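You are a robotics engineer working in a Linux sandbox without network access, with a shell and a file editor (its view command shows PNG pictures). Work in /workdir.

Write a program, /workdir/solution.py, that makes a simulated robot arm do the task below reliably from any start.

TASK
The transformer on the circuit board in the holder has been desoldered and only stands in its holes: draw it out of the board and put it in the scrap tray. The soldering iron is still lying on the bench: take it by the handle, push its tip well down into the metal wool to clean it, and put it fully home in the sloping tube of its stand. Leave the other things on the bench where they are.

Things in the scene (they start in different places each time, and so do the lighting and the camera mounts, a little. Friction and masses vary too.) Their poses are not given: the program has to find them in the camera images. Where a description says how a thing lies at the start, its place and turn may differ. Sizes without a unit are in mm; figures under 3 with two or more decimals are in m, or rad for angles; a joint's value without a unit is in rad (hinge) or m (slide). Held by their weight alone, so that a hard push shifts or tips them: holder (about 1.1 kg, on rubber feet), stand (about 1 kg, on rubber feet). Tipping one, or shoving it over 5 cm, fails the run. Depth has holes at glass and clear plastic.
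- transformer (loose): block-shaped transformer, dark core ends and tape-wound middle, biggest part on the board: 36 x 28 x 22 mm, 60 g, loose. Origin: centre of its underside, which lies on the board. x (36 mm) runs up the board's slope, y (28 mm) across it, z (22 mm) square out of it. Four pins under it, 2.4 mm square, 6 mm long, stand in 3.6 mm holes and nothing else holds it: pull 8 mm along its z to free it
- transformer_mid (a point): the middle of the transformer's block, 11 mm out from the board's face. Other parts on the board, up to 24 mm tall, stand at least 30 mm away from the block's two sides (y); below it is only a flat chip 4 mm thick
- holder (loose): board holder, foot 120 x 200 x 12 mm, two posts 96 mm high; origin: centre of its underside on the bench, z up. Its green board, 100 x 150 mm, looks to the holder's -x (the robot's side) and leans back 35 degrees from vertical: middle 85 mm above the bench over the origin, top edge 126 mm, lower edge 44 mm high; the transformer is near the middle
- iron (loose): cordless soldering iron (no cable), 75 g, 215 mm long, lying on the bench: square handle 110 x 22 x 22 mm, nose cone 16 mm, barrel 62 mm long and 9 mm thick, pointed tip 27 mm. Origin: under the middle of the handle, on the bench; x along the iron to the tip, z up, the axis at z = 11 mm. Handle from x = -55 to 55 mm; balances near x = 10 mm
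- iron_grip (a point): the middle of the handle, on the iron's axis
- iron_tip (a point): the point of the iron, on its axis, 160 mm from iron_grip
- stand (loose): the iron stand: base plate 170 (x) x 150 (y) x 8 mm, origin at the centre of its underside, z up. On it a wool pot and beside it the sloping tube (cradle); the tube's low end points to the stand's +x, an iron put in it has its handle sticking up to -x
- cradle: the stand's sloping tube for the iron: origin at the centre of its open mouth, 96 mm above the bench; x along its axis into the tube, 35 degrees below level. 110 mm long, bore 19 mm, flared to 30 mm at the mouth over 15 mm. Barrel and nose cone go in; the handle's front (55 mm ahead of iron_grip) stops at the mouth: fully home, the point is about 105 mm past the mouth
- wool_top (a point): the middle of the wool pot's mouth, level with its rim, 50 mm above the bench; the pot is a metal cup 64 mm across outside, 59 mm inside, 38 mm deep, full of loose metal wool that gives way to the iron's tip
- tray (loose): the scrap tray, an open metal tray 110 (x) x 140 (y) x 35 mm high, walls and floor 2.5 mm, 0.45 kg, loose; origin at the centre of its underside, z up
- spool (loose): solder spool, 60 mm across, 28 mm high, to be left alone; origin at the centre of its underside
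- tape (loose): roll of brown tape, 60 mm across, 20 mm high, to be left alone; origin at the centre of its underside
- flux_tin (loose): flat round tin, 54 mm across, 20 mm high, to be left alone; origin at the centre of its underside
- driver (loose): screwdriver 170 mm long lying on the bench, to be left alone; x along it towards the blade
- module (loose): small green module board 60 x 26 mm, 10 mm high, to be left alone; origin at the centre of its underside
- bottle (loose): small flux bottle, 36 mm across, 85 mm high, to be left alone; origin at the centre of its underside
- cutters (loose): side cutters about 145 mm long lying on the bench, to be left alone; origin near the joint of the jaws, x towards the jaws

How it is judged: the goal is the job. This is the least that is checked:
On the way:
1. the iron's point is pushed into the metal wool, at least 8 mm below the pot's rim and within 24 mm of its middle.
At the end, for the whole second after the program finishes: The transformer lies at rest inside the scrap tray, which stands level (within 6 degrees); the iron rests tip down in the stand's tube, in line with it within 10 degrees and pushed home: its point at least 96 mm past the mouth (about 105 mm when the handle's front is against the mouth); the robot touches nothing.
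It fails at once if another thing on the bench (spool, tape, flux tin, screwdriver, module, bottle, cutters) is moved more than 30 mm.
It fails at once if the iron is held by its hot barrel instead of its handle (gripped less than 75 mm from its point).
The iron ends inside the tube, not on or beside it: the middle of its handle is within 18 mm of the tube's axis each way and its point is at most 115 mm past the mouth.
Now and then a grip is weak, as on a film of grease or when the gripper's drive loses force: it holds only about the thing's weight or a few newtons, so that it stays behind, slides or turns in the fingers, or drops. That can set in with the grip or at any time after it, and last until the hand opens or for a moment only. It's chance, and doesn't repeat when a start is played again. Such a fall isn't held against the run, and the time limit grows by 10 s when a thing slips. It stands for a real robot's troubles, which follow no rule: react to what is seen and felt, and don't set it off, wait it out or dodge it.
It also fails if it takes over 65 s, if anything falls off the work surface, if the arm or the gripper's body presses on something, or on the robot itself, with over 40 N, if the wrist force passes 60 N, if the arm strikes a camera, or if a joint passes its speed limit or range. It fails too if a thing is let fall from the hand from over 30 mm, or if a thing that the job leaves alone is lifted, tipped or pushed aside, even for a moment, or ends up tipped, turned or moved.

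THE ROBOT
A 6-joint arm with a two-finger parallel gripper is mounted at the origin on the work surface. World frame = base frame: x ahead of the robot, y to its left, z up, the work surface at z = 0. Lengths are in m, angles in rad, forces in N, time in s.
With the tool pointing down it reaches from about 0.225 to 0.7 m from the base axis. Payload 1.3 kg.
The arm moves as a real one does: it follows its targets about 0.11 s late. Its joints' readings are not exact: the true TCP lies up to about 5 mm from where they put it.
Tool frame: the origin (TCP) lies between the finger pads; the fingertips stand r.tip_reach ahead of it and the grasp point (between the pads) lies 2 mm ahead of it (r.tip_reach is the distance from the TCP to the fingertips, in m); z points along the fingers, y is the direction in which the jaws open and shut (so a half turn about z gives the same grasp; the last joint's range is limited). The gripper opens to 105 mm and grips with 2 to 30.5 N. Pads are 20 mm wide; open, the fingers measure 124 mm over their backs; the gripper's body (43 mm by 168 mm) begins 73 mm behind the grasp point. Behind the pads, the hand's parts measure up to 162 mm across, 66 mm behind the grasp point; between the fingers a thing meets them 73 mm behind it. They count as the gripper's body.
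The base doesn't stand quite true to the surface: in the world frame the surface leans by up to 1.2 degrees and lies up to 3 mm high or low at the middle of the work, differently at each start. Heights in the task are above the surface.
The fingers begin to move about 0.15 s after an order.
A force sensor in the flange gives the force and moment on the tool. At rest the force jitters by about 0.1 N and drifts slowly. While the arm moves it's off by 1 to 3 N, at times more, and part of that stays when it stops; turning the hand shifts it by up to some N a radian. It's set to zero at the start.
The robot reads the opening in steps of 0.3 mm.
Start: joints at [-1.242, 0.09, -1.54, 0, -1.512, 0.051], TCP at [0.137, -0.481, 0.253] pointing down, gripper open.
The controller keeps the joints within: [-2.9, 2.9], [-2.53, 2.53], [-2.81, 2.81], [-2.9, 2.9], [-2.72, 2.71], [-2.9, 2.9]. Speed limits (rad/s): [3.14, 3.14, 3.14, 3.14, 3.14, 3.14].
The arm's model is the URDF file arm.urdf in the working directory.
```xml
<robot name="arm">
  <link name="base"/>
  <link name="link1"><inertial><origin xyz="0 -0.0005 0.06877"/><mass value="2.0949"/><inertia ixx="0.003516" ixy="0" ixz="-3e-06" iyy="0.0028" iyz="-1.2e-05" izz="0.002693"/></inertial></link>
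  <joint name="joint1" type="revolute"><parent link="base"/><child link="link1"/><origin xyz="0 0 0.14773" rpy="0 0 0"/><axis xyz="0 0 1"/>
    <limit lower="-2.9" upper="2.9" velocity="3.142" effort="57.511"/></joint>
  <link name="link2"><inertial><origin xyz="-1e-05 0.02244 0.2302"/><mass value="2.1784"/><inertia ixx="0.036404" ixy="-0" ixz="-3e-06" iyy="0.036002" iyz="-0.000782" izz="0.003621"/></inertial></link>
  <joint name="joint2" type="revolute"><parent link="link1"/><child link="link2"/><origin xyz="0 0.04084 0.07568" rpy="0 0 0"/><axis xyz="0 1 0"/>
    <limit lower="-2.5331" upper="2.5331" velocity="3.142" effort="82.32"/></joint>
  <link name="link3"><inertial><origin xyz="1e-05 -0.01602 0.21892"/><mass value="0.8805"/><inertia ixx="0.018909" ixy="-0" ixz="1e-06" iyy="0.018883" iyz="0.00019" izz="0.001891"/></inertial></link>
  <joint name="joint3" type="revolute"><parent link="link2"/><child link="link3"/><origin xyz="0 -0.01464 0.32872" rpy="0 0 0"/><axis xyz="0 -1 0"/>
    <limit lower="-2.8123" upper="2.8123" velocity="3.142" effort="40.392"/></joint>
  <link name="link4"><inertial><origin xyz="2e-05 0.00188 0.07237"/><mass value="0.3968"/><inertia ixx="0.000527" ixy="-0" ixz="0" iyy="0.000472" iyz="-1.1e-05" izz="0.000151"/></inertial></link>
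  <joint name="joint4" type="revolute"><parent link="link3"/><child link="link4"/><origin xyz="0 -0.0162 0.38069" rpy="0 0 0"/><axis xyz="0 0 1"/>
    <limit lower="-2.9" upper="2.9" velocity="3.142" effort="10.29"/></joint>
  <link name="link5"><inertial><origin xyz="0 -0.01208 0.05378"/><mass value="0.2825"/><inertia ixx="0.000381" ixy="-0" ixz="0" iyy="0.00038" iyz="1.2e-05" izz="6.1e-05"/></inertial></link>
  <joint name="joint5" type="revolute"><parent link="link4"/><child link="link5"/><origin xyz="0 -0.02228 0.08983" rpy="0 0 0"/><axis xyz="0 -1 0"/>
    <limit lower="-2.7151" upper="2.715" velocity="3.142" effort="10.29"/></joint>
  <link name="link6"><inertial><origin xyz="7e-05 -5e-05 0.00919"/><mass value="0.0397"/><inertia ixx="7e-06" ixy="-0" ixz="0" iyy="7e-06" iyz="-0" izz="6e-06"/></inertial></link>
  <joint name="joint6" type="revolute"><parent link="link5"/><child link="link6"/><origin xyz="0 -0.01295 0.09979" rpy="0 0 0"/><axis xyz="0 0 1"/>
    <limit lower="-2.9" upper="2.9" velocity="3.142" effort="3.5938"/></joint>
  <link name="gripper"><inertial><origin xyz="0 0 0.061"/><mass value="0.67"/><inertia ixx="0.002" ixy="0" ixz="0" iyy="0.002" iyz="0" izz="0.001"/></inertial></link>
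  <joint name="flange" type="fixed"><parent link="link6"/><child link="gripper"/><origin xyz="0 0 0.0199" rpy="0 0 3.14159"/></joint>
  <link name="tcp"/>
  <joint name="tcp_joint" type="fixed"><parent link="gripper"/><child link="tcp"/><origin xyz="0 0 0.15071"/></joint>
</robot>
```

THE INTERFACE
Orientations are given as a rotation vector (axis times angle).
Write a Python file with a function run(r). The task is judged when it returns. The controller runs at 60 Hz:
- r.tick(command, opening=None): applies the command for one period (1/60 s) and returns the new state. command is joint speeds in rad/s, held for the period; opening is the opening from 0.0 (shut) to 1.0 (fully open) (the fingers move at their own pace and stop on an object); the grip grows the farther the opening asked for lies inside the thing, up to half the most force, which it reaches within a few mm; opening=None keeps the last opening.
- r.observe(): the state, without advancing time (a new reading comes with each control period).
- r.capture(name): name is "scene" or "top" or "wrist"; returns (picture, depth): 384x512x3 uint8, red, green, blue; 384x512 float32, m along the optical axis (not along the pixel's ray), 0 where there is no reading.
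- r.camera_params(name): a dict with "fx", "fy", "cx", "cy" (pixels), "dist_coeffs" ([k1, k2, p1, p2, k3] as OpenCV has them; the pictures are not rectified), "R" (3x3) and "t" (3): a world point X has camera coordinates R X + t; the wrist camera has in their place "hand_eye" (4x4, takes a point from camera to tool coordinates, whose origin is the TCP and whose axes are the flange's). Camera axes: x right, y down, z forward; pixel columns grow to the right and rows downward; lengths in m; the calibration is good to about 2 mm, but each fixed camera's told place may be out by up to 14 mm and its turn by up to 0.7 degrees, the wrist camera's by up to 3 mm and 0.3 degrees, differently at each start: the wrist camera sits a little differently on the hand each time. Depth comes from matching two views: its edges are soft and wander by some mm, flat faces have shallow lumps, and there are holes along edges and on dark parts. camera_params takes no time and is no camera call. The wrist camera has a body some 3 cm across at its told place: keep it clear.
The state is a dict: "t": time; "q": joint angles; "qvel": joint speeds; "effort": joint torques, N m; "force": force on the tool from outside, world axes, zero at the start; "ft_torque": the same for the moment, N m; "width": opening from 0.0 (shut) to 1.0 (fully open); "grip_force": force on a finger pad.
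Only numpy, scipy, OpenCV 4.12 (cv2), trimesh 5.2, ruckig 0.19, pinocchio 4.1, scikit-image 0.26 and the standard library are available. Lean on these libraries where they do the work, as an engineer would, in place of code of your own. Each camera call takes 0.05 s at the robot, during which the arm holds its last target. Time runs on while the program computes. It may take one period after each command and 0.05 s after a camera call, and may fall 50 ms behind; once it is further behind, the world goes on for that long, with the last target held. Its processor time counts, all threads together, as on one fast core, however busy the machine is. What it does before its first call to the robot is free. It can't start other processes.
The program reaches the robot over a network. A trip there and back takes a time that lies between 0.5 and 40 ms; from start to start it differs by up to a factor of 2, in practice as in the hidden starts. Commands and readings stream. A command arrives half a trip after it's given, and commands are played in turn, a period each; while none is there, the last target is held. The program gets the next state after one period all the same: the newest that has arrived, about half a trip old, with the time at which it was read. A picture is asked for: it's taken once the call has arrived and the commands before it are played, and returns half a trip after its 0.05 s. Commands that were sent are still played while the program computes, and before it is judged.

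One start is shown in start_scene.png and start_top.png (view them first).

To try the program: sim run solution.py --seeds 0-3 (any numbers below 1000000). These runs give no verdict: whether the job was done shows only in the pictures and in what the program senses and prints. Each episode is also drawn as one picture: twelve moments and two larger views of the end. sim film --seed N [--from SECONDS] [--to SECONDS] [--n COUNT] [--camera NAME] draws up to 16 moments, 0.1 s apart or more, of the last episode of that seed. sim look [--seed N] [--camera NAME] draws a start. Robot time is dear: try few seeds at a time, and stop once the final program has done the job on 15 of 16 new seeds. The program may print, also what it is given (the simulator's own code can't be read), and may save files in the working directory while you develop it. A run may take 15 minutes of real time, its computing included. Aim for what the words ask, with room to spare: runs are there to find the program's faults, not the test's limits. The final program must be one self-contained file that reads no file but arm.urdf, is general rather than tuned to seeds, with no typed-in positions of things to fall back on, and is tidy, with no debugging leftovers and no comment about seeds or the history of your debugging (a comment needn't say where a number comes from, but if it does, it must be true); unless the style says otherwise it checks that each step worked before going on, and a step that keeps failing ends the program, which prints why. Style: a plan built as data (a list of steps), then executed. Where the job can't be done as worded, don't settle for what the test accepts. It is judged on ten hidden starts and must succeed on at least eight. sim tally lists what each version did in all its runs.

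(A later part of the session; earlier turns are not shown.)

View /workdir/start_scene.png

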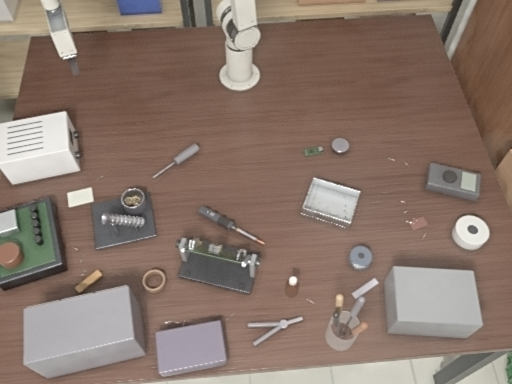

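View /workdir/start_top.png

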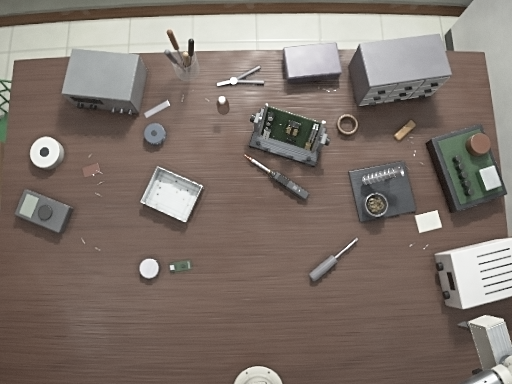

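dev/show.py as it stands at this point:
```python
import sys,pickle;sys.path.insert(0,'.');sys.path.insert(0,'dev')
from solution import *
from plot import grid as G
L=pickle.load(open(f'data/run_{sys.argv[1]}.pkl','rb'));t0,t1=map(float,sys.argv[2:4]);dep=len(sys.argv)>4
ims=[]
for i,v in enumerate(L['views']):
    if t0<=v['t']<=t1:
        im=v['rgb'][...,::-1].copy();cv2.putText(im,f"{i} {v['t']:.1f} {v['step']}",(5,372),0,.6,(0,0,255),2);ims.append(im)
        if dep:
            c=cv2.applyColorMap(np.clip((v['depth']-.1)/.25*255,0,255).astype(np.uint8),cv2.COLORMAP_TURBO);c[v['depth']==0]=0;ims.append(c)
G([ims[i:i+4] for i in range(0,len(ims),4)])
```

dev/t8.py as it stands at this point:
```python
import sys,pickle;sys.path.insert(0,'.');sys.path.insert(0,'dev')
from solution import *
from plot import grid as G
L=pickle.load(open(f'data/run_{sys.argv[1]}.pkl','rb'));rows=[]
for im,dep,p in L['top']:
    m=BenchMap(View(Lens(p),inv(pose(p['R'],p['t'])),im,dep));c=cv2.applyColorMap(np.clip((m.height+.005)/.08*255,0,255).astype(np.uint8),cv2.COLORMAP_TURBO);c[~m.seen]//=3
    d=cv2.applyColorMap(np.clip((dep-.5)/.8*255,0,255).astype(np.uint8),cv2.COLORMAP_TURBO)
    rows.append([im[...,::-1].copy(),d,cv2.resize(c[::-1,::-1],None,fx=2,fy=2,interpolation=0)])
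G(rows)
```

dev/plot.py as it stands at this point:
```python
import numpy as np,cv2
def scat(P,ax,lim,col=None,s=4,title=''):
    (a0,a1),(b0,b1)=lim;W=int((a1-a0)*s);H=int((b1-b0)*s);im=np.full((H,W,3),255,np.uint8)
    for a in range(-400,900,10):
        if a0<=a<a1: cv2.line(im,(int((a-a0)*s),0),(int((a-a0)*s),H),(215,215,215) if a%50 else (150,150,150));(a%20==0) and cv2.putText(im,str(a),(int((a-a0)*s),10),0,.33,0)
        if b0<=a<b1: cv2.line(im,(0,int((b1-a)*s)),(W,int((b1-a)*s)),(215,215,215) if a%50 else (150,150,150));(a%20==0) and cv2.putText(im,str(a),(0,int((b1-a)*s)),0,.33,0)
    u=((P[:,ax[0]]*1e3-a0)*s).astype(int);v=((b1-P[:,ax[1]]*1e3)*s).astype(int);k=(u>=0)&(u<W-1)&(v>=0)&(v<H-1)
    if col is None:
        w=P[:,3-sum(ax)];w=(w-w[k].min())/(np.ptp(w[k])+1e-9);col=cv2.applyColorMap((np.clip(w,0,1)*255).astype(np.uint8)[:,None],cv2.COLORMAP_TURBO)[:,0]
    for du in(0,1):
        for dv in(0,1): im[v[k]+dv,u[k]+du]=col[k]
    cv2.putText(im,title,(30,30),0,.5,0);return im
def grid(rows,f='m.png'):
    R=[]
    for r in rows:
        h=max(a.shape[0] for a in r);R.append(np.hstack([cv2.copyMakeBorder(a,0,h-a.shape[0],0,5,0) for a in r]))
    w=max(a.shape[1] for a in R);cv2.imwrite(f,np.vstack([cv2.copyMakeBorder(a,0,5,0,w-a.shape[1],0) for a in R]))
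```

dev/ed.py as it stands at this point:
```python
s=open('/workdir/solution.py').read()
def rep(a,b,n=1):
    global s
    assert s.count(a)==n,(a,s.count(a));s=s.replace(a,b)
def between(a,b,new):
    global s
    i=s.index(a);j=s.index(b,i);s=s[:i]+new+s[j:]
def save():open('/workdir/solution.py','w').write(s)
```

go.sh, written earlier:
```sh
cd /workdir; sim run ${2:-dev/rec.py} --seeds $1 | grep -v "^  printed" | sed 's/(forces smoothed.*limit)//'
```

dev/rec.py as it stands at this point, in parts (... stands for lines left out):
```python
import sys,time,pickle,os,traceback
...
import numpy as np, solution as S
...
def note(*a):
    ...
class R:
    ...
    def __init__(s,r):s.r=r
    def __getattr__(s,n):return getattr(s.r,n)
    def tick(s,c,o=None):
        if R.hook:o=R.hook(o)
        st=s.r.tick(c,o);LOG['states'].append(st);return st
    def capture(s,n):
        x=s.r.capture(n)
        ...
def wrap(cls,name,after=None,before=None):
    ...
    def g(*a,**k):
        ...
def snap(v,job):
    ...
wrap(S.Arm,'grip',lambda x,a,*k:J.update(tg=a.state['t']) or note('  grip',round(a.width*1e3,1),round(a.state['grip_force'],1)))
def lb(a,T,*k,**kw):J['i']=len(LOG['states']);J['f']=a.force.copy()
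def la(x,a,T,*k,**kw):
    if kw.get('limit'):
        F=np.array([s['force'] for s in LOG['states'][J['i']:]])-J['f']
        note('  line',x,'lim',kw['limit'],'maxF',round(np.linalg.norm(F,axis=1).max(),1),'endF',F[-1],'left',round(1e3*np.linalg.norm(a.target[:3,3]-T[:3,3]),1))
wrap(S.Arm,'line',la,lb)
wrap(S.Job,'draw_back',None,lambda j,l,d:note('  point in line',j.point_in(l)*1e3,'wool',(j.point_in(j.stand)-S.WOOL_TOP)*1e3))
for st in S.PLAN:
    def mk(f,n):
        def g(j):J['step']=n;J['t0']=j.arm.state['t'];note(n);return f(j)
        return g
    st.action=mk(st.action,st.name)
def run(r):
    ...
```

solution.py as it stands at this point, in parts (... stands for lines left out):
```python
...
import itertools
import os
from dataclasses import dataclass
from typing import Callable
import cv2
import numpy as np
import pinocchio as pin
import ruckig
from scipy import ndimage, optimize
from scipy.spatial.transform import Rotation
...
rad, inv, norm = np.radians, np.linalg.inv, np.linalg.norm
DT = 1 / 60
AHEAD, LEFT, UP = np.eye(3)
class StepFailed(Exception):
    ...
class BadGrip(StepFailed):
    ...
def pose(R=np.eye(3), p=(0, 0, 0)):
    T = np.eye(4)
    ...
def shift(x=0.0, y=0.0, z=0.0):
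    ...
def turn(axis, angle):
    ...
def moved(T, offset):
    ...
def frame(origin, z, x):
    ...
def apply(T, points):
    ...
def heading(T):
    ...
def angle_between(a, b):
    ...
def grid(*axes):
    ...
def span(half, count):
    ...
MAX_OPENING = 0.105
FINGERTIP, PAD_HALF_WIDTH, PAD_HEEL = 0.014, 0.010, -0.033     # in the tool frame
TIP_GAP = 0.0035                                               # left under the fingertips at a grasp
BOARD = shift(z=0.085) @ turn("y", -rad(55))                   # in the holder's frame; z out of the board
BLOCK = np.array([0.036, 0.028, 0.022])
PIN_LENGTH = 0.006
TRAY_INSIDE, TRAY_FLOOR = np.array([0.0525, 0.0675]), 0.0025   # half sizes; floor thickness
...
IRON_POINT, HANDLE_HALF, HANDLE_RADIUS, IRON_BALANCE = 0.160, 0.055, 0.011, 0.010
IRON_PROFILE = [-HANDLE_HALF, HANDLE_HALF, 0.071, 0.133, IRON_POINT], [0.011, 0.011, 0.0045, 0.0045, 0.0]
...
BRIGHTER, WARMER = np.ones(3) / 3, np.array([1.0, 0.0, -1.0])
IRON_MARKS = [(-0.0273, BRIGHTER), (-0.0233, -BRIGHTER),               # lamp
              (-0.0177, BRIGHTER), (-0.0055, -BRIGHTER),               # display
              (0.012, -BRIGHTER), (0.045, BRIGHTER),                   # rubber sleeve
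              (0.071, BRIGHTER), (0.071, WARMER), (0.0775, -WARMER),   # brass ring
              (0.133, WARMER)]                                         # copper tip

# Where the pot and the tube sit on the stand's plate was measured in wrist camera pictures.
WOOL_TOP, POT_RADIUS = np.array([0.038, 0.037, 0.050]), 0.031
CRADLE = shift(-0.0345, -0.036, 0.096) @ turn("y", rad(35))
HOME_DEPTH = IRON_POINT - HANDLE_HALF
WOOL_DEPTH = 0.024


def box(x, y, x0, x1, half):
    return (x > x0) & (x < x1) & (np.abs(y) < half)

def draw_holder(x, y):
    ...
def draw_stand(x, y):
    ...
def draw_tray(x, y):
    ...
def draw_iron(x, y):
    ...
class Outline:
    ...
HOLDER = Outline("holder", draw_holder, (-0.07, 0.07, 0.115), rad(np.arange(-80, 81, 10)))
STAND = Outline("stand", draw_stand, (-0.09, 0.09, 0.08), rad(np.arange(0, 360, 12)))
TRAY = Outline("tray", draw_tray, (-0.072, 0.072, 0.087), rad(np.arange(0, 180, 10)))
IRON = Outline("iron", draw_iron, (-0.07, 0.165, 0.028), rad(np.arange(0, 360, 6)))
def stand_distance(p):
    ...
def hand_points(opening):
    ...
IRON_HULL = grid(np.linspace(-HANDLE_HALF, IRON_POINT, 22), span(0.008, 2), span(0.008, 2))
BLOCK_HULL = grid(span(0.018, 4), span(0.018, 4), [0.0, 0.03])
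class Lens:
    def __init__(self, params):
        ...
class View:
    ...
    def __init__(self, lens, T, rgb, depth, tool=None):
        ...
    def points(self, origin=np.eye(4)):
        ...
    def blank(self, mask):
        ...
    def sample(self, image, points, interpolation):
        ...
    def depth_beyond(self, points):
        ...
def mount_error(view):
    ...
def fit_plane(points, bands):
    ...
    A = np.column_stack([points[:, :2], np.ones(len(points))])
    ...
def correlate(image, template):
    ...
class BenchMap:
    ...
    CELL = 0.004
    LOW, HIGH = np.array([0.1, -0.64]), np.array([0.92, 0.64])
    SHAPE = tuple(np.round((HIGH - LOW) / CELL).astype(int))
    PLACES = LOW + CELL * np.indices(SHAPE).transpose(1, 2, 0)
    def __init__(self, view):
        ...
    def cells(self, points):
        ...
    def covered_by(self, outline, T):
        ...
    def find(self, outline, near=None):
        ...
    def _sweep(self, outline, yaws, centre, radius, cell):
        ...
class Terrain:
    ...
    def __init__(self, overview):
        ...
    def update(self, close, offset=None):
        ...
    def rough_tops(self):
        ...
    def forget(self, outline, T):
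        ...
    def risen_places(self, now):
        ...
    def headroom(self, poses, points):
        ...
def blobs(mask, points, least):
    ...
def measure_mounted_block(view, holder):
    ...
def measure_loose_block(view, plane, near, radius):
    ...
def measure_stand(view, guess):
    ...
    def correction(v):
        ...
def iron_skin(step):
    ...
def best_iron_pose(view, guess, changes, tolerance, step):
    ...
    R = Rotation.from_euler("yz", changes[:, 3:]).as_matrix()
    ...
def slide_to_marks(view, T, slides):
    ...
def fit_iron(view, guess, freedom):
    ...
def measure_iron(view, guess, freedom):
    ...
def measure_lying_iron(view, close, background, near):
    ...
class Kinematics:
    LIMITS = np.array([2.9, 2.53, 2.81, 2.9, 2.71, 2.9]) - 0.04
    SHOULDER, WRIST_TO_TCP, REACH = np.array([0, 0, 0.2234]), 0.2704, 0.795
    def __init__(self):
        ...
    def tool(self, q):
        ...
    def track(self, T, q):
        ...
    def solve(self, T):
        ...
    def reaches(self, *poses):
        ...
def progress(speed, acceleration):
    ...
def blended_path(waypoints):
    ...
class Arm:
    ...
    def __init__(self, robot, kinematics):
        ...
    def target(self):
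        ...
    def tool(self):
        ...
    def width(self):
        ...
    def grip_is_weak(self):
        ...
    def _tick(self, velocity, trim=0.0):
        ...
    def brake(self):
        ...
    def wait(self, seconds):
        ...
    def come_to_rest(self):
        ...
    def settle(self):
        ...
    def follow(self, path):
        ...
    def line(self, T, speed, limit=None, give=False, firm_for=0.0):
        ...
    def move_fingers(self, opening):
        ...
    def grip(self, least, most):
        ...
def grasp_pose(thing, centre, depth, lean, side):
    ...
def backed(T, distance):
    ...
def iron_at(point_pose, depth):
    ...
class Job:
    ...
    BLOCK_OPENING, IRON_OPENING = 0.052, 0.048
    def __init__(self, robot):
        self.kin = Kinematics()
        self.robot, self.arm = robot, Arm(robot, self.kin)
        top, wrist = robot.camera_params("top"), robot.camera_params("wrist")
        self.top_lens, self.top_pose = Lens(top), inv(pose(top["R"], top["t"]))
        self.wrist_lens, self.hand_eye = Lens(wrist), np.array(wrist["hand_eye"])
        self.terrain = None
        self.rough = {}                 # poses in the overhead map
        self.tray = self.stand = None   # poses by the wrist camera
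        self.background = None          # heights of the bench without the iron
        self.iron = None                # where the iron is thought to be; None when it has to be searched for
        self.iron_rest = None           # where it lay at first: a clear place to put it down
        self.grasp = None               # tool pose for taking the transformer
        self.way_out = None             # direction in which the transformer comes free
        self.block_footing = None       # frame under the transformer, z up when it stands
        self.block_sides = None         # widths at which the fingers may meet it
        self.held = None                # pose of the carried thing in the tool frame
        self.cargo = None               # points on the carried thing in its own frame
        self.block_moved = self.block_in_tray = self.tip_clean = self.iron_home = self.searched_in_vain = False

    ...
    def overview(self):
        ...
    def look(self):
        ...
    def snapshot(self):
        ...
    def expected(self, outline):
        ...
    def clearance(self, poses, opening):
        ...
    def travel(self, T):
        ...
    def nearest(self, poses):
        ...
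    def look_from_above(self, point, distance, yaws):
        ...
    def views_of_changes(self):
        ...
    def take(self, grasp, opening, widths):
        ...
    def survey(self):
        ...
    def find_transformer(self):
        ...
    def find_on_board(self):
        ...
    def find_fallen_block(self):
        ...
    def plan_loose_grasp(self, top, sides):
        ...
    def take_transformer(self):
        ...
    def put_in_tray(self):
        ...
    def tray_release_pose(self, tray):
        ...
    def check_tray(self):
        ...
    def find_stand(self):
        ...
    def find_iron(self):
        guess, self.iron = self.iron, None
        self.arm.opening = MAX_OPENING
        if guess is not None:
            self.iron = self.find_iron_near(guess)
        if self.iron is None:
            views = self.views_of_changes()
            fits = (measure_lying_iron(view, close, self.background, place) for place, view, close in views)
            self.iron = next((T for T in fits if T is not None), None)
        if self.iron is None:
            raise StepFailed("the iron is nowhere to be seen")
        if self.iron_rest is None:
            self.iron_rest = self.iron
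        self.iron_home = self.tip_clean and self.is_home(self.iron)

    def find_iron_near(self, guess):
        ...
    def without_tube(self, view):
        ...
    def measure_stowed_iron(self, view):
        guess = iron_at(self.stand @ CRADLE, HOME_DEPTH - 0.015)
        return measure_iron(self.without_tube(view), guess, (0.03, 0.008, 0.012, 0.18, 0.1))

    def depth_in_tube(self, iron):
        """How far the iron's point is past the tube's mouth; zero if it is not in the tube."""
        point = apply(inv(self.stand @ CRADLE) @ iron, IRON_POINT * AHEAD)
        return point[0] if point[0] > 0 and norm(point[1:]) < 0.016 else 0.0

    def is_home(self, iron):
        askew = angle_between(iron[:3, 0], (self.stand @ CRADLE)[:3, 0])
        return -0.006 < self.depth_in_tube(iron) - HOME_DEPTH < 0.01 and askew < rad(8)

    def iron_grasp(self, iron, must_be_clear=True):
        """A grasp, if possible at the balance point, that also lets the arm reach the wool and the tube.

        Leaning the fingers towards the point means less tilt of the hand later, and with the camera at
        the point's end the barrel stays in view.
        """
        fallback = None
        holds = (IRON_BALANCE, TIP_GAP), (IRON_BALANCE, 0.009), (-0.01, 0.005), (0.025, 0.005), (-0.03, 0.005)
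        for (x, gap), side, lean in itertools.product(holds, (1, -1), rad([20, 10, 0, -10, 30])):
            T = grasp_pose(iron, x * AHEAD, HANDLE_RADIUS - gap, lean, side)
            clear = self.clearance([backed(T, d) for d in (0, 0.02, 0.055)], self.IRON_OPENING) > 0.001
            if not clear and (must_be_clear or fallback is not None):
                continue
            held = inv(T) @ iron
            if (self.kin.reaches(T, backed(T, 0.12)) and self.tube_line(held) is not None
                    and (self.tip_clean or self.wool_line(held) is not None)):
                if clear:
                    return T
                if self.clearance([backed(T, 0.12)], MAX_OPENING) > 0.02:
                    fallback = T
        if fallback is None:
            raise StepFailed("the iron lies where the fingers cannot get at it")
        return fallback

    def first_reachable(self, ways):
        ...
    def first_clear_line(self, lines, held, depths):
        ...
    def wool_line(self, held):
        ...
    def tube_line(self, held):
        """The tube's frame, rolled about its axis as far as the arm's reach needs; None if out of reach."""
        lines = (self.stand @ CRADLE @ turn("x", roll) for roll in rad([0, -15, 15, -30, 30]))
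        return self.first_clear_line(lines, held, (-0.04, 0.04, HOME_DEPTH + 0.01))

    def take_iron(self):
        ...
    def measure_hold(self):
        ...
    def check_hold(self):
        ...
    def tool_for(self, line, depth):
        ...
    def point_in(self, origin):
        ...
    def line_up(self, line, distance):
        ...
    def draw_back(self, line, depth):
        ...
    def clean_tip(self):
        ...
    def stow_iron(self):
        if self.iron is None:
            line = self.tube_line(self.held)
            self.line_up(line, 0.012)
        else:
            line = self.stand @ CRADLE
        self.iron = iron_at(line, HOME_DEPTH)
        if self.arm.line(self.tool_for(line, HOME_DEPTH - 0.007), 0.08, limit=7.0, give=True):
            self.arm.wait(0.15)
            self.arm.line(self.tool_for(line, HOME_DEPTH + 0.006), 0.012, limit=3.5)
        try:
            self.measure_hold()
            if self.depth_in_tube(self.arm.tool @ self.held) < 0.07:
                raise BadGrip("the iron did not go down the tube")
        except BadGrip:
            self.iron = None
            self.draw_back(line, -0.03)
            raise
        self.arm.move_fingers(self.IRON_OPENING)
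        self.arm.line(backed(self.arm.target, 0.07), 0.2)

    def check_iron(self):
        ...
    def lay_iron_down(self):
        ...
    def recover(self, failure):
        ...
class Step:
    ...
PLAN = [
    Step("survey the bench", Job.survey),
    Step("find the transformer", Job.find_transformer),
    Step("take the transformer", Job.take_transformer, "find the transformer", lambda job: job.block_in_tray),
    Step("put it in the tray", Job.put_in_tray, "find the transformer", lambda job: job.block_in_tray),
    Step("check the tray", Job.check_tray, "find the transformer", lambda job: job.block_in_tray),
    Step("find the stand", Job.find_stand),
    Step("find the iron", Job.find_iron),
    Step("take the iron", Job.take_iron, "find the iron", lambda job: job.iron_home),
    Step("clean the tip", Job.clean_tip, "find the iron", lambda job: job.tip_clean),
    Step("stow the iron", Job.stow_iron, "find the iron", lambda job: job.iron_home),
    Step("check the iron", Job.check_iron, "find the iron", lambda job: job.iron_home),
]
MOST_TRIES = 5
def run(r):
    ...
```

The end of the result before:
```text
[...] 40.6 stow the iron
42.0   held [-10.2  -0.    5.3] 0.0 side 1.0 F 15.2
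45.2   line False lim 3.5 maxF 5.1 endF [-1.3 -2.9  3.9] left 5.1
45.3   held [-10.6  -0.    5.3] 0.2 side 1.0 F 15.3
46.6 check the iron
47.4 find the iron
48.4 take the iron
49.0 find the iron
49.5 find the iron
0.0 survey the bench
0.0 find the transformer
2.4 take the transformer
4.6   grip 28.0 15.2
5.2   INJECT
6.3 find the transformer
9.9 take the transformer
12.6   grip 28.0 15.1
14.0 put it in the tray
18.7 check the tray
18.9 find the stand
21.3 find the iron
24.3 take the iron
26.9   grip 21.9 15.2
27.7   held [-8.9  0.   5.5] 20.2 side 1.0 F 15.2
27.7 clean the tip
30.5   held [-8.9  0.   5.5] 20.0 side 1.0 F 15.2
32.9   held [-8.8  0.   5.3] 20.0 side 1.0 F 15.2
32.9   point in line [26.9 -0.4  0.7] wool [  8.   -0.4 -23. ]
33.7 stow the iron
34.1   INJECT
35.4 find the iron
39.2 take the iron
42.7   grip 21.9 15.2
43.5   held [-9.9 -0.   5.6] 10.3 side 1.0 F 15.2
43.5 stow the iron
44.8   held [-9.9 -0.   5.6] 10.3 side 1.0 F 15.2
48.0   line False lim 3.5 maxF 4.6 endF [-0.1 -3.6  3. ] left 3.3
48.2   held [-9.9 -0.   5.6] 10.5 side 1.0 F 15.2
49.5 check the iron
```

```bash
cd /workdir; python3 dev/show.py 671_036 8 62; cp m.png m0.png; python3 dev/show.py 711_003 36 55; cp m.png m1.png;  python3 dev/t8.py 671_036; python3 -c "
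import cv2;a=cv2.imread('m.png');cv2.imwrite('m.png',a[830:1660])"
```

View /workdir/m0.png

View /workdir/m1.png

View /workdir/m.png

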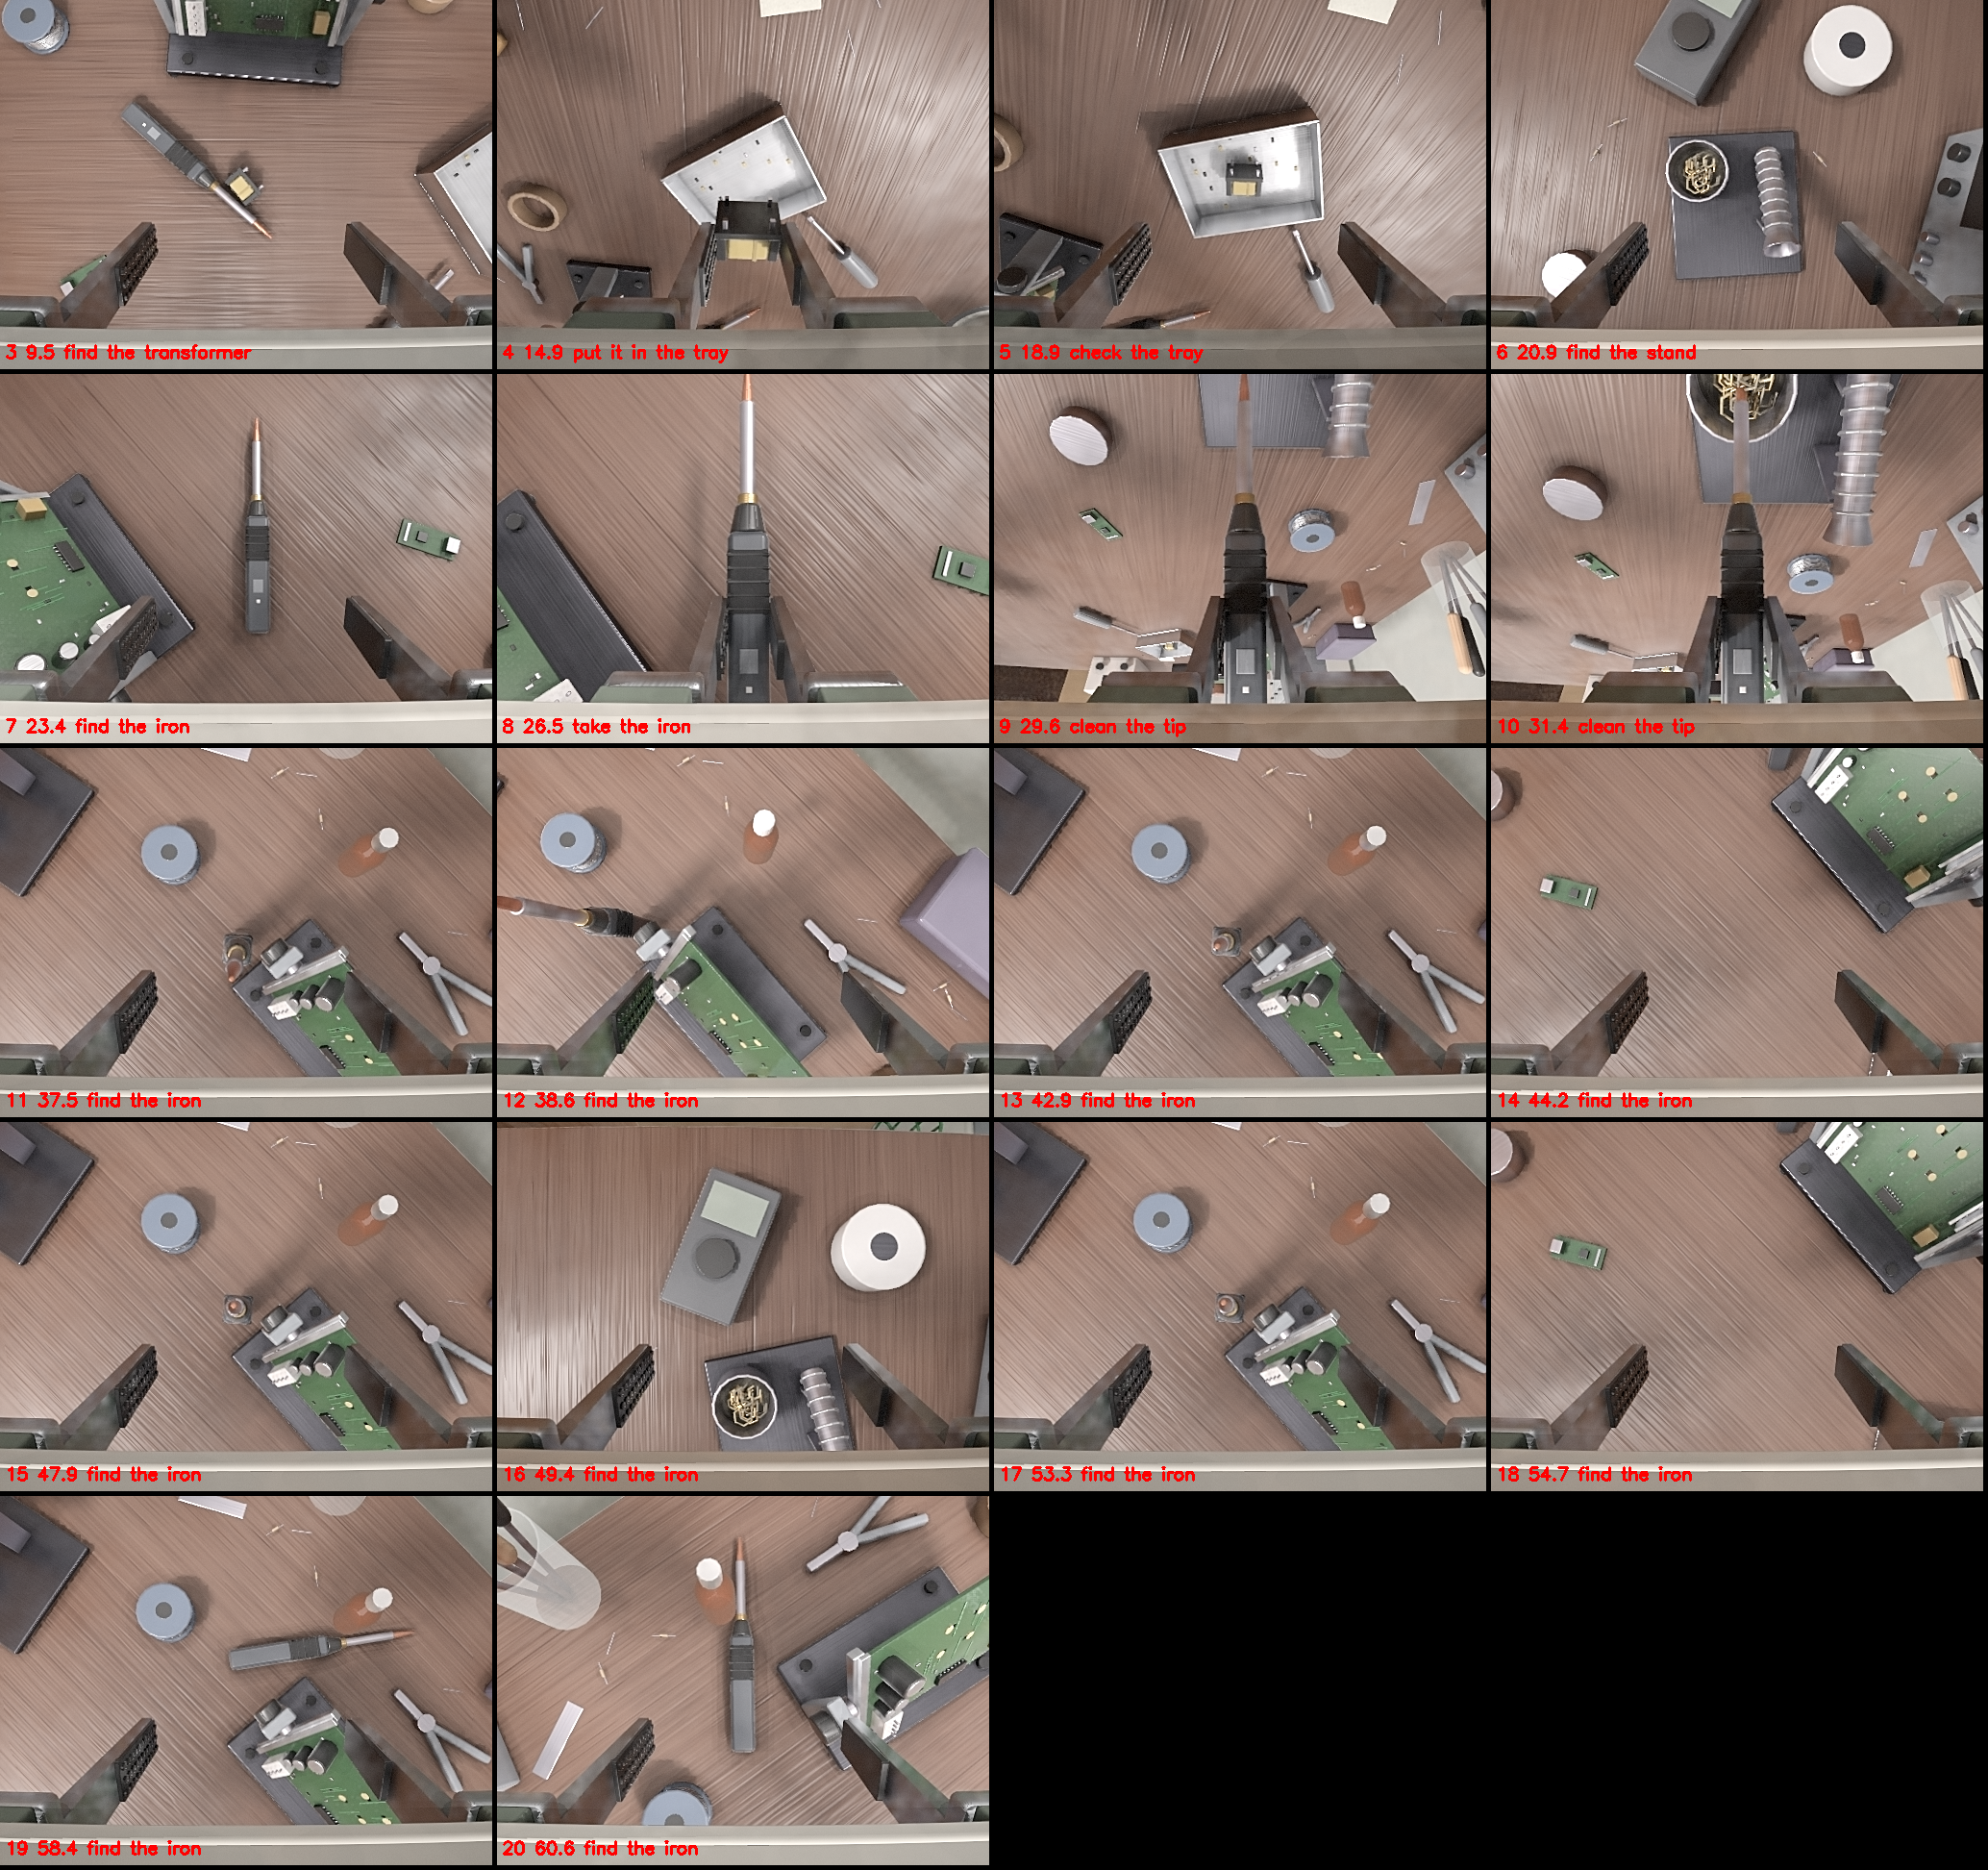

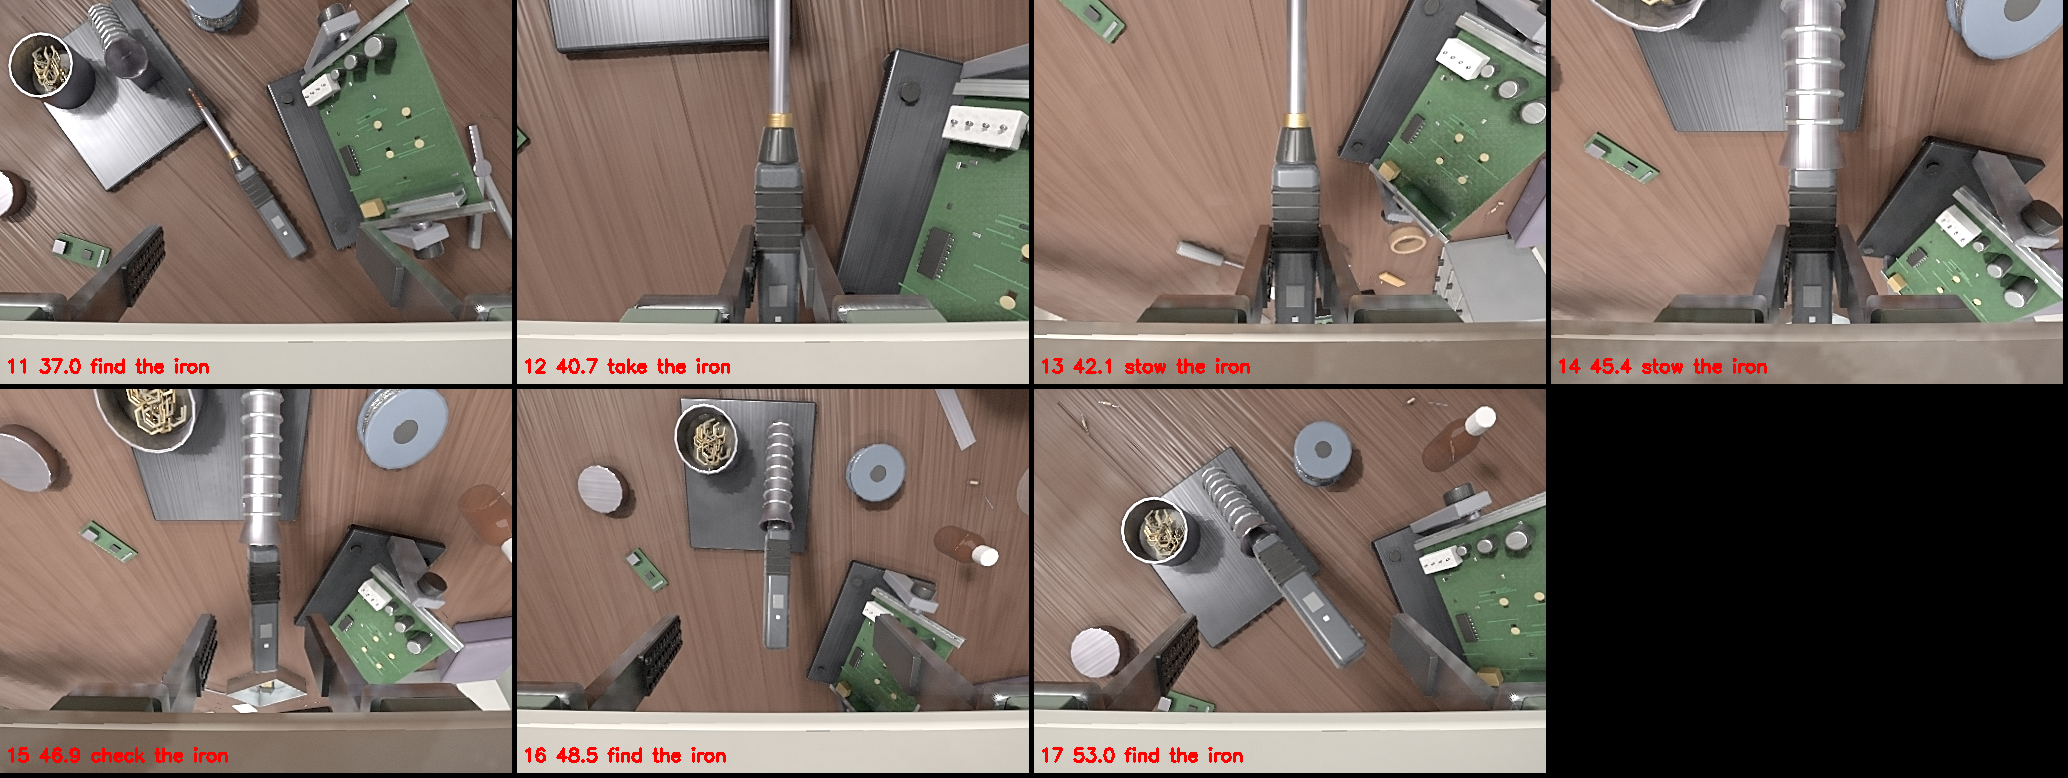

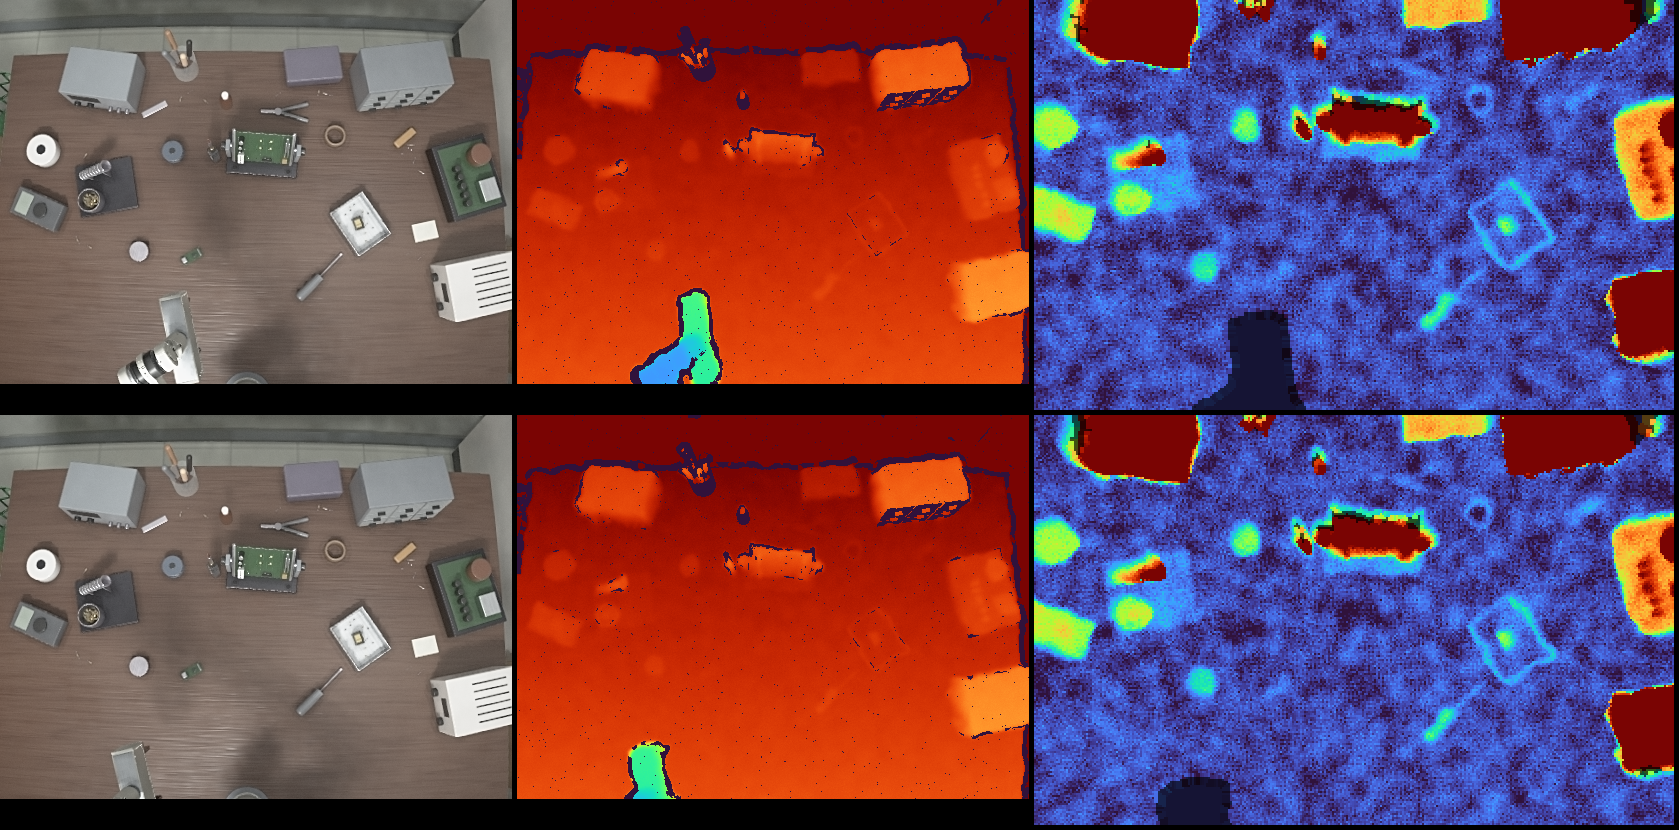

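```bash
cd /workdir; cat > dev/t9.py <<'E'
import sys,pickle,time,glob;sys.path.insert(0,'.');sys.path.insert(0,'dev')
from solution import *
from plot import scat,grid as G
np.set_printoptions(precision=1,suppress=True)
rows=[]
for f in sorted(sum((glob.glob(a) for a in sys.argv[1:]),[])):
    L=pickle.load(open(f,'rb'));lens=Lens(L['views'][0]['p']);j=Job.__new__(Job);S0=L['job'].get('stand')
    k=[i for i,d in enumerate(L['views']) if d['step']=='check the iron']
    if not k:continue
    print(f);row=[]
    for i in range(k[0]-1,len(L['views'])):
        d=L['views'][i];v=View(lens,d['T'],d['rgb'],d['depth'],d['tool'])
        C=S0@CRADLE;P=v.points(C)[d['depth']>0];P=P[(abs(P[:,1])<.005)&(abs(P[:,2])<.03)]
        row.append(scat(P,(0,2),((-60,40),(-5,25)),s=6,title=f[9:]+str(i)))
        j.stand=S0;I=j.measure_stowed_iron(v)
        if I is not None:print('  ',i,apply(inv(C)@I,[.16,0,0])*1e3,np.degrees(angle_between(I[:3,0],C[:3,0])).round(1))
    rows.append(row[:3])
G(rows)
E
python3 dev/t9.py 'data/run_*.pkl'
```

View /workdir/m.png

```text
data/run_638_101.pkl
   14 [105.6  -1.    1.7] 0.6
   15 [102.7  -5.4   6.5] 3.9
data/run_665_139.pkl
   10 [106.4   1.4  -0.1] 0.4
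   11 [105.5  -1.2   7.7] 4.3
data/run_667_100.pkl
   10 [105.2   1.8   2. ] 1.0
   11 [103.   -2.6   8.4] 4.4
data/run_711_003.pkl
   14 [103.2  -3.9  -0.5] 1.6
   15 [98.   3.8  9.1] 7.8
   16 [98.9  1.7  8.5] 7.7
   17 [98.9  0.6  7.7] 7.4
data/run_713_049.pkl
   14 [104.8  -1.   -0. ] 0.4
   15 [100.7  -2.3   9.3] 7.6
data/run_721_087.pkl
   10 [105.6  -0.    1. ] 0.4
   11 [103.4  -5.6   8.3] 4.4
```

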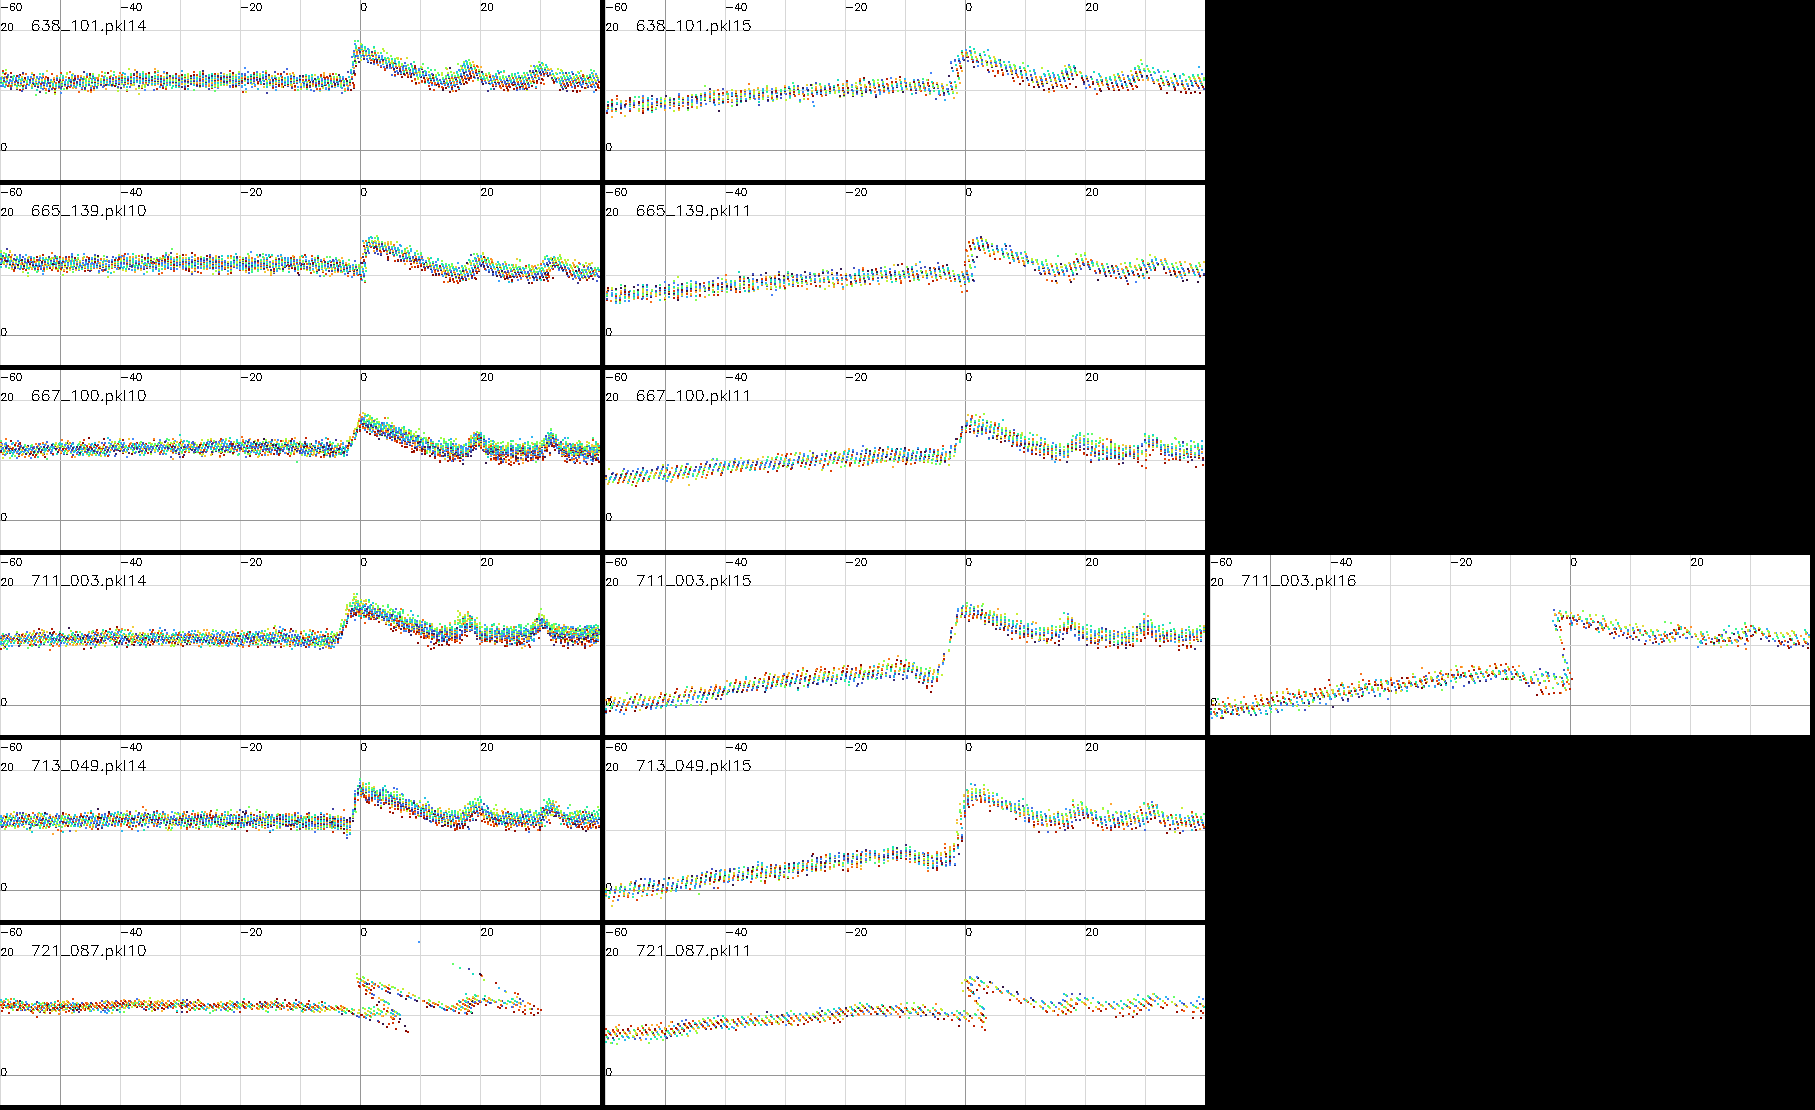

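```bash
cd /workdir; python3 - <<'E'
import sys;sys.path.insert(0,'dev')
from ed import *
rep('''HOME_DEPTH = IRON''','''# The iron goes in a little high and point up, as it will rest: its handle's lower corners then sit in the flare.
SEAT = CRADLE @ shift(z=0.0015) @ turn("y", -rad(2.5))
HOME_DEPTH = IRON''')
rep('''(self.stand @ CRADLE @ turn("x", roll)''','''(self.stand @ SEAT @ turn("x", roll)''')
rep('''"""The tube's frame, rolled about''','''"""The line into the tube, rolled about''')
between('        if self.iron is None:\n            line = self.tube_line','        self.iron = iron_at(line, HOME','''        if self.iron is None:
            self.tube = self.tube_line(self.held)
            self.line_up(self.tube, 0.012)
            self.hold_in_tube = self.held
        line = self.tube
''')
rep('''        self.cargo = None ''','''        self.tube = None                # the line along which the iron went into the tube
        self.hold_in_tube = None        # and how it was held then
        self.cargo = None ''')
rep("guess = iron_at(self.stand @ CRADLE, HOME_DEPTH - 0.015)","guess = iron_at(self.tube, HOME_DEPTH - 0.015)")
rep("return -0.006 < self.depth_in_tube(iron) - HOME_DEPTH < 0.01 and askew < rad(8)","return -0.0075 < self.depth_in_tube(iron) - HOME_DEPTH < 0.01 and askew < rad(9)")
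rep('''        fallback = None
''','''        if self.depth_in_tube(iron):
            return iron @ inv(self.hold_in_tube)
        fallback = None
''')
rep('''        point = apply(inv(self.stand @ CRADLE) @ iron, IRON_POINT * AHEAD)
        return point[0] if point[0] > 0 and norm(point[1:]) < 0.016 else 0.0''','''        point, grip = apply(inv(self.stand @ CRADLE) @ iron, [IRON_POINT * AHEAD, np.zeros(3)])
        inside = self.tube is not None and point[0] > 0 and norm(point[1:]) < 0.018 and norm(grip[1:]) < 0.035
        return point[0] if inside else 0.0''')
save()
s=open('dev/rec.py').read()
s=s.replace("        st=s.r.tick(c,o);","        st=s.r.tick(c,o)\n        if LOG['states'] and o==0 and J.get('j') and J['j'].arm.gripped and (LOG['states'][-1]['grip_force']>12)!=(st['grip_force']>12):note('  FORCE',round(st['grip_force'],1),round(st['width']*105,1))\n        ")
s=s.replace("wrap(S.Arm,'line',la,lb)","wrap(S.Arm,'line',la,lb)\nwrap(S.Job,'measure_stowed_iron',lambda x,j,v:x is not None and note('  stowed',S.apply(S.inv(j.stand@S.CRADLE)@x,[.16,0,0])*1e3,np.degrees(S.angle_between(x[:3,0],(j.stand@S.CRADLE)[:3,0])).round(1)))")
open('dev/rec.py','w').write(s)
E
rm data/run_*.txt; bash dev/go.sh 4-11 | grep -v drawn; grep -h "FORCE\|stowed\|False\|survey\|point in" data/run_*.txt
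```

```text
seed 4: ran (33.49 s, 0.71 s of it while the program computed)
  peaks : {'wrist_N': 6.0, 'joint_speed': 0.73}
    The iron's point is 105 mm past the tube's mouth.
    Done after 32.1 s.
    tag 714_046
seed 5: ran (31.37 s, 0.82 s of it while the program computed)
  peaks : {'wrist_N': 7.19, 'joint_speed': 0.73}
    The iron's point is 102 mm past the tube's mouth.
    Done after 29.9 s.
    tag 711_003
seed 6: ran (31.8 s, 0.76 s of it while the program computed)
  peaks : {'wrist_N': 6.4, 'joint_speed': 0.73}
    The iron's point is 103 mm past the tube's mouth.
    Done after 30.4 s.
    tag 671_036
seed 7: ran (31.67 s, 0.68 s of it while the program computed)
  peaks : {'wrist_N': 5.95, 'joint_speed': 0.73}
    The iron's point is 104 mm past the tube's mouth.
    Done after 30.3 s.
    tag 683_066
seed 8: ran (30.57 s, 0.68 s of it while the program computed)
  peaks : {'wrist_N': 4.91, 'joint_speed': 0.73}
    The iron's point is 106 mm past the tube's mouth.
    Done after 29.2 s.
    tag 687_012
seed 9: ran (28.22 s, 0.79 s of it while the program computed)
  peaks : {'wrist_N': 4.85, 'joint_speed': 0.73}
    The iron's point is 105 mm past the tube's mouth.
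    Done after 26.8 s.
    tag 698_012
seed 10: ran (31.92 s, 0.72 s of it while the program computed)
  peaks : {'wrist_N': 6.29, 'joint_speed': 0.73}
    The iron's point is 103 mm past the tube's mouth.
    Done after 30.5 s.
    tag 703_128
seed 11: ran (40.87 s, 0.92 s of it while the program computed)
  peaks : {'wrist_N': 5.89, 'joint_speed': 0.73}
    19.9 s, clean the tip: the thing slipped out of the fingers
    The iron's point is 104 mm past the tube's mouth.
    Done after 39.4 s.
    tag 539_121
8 run
0.0 survey the bench
19.7   FORCE 9.4 21.9
32.0   point in line [27.5 -0.1 -0.7] wool [  7.1  -0.1 -24.2]
37.7   line False lim 3.5 maxF 4.2 endF [-0.8 -3.5  2.1] left 2.9
39.3   stowed [103.8  -0.8   8. ] 4.0
0.0 survey the bench
23.2   point in line [27.7 -0.2  1. ] wool [  8.7  -0.2 -23.5]
28.7   line False lim 3.5 maxF 4.3 endF [-0.6 -4.   1.5] left 4.5
30.3   stowed [103.1   1.9   6.7] 3.8
0.0 survey the bench
22.1   point in line [27.7 -0.2  1.2] wool [  8.9  -0.2 -23.4]
28.6   line False lim 3.5 maxF 3.9 endF [-1.3 -2.9  2. ] left 3.1
30.2   stowed [104.1  -0.9   9.9] 4.7
0.0 survey the bench
22.4   point in line [27.3 -0.5  0.4] wool [  8.   -0.5 -23.4]
27.5   line False lim 3.5 maxF 4.5 endF [-1.  -3.5  1.9] left 3.7
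29.1   stowed [105.8  -3.9   8.3] 4.1
0.0 survey the bench
20.1   point in line [27.8 -0.1  0.4] wool [  8.2  -0.1 -23.9]
25.1   line False lim 3.5 maxF 5.4 endF [-2.8 -4.4  1.4] left 4.3
26.7   stowed [105.1   0.    7.5] 3.8
0.0 survey the bench
23.1   point in line [27.8  0.1  0.7] wool [  8.5   0.1 -23.7]
28.8   line False lim 3.5 maxF 4.8 endF [-1.2 -4.3  1.9] left 3.9
30.4   stowed [102.7  -1.1   6.5] 3.8
0.0 survey the bench
23.0   point in line [27.4 -0.7  1.9] wool [  9.3  -0.7 -22.8]
28.2   line False lim 3.5 maxF 5.3 endF [-1.8 -4.6  2. ] left 4.9
29.8   stowed [102.2  -1.1   8.1] 4.0
0.0 survey the bench
23.7   point in line [27.5 -0.1  0.2] wool [  7.9  -0.1 -23.7]
30.4   line False lim 3.5 maxF 4.6 endF [ 0.7 -4.2  1.7] left 3.3
32.0   stowed [104.7  -2.3   7.4] 3.9
```

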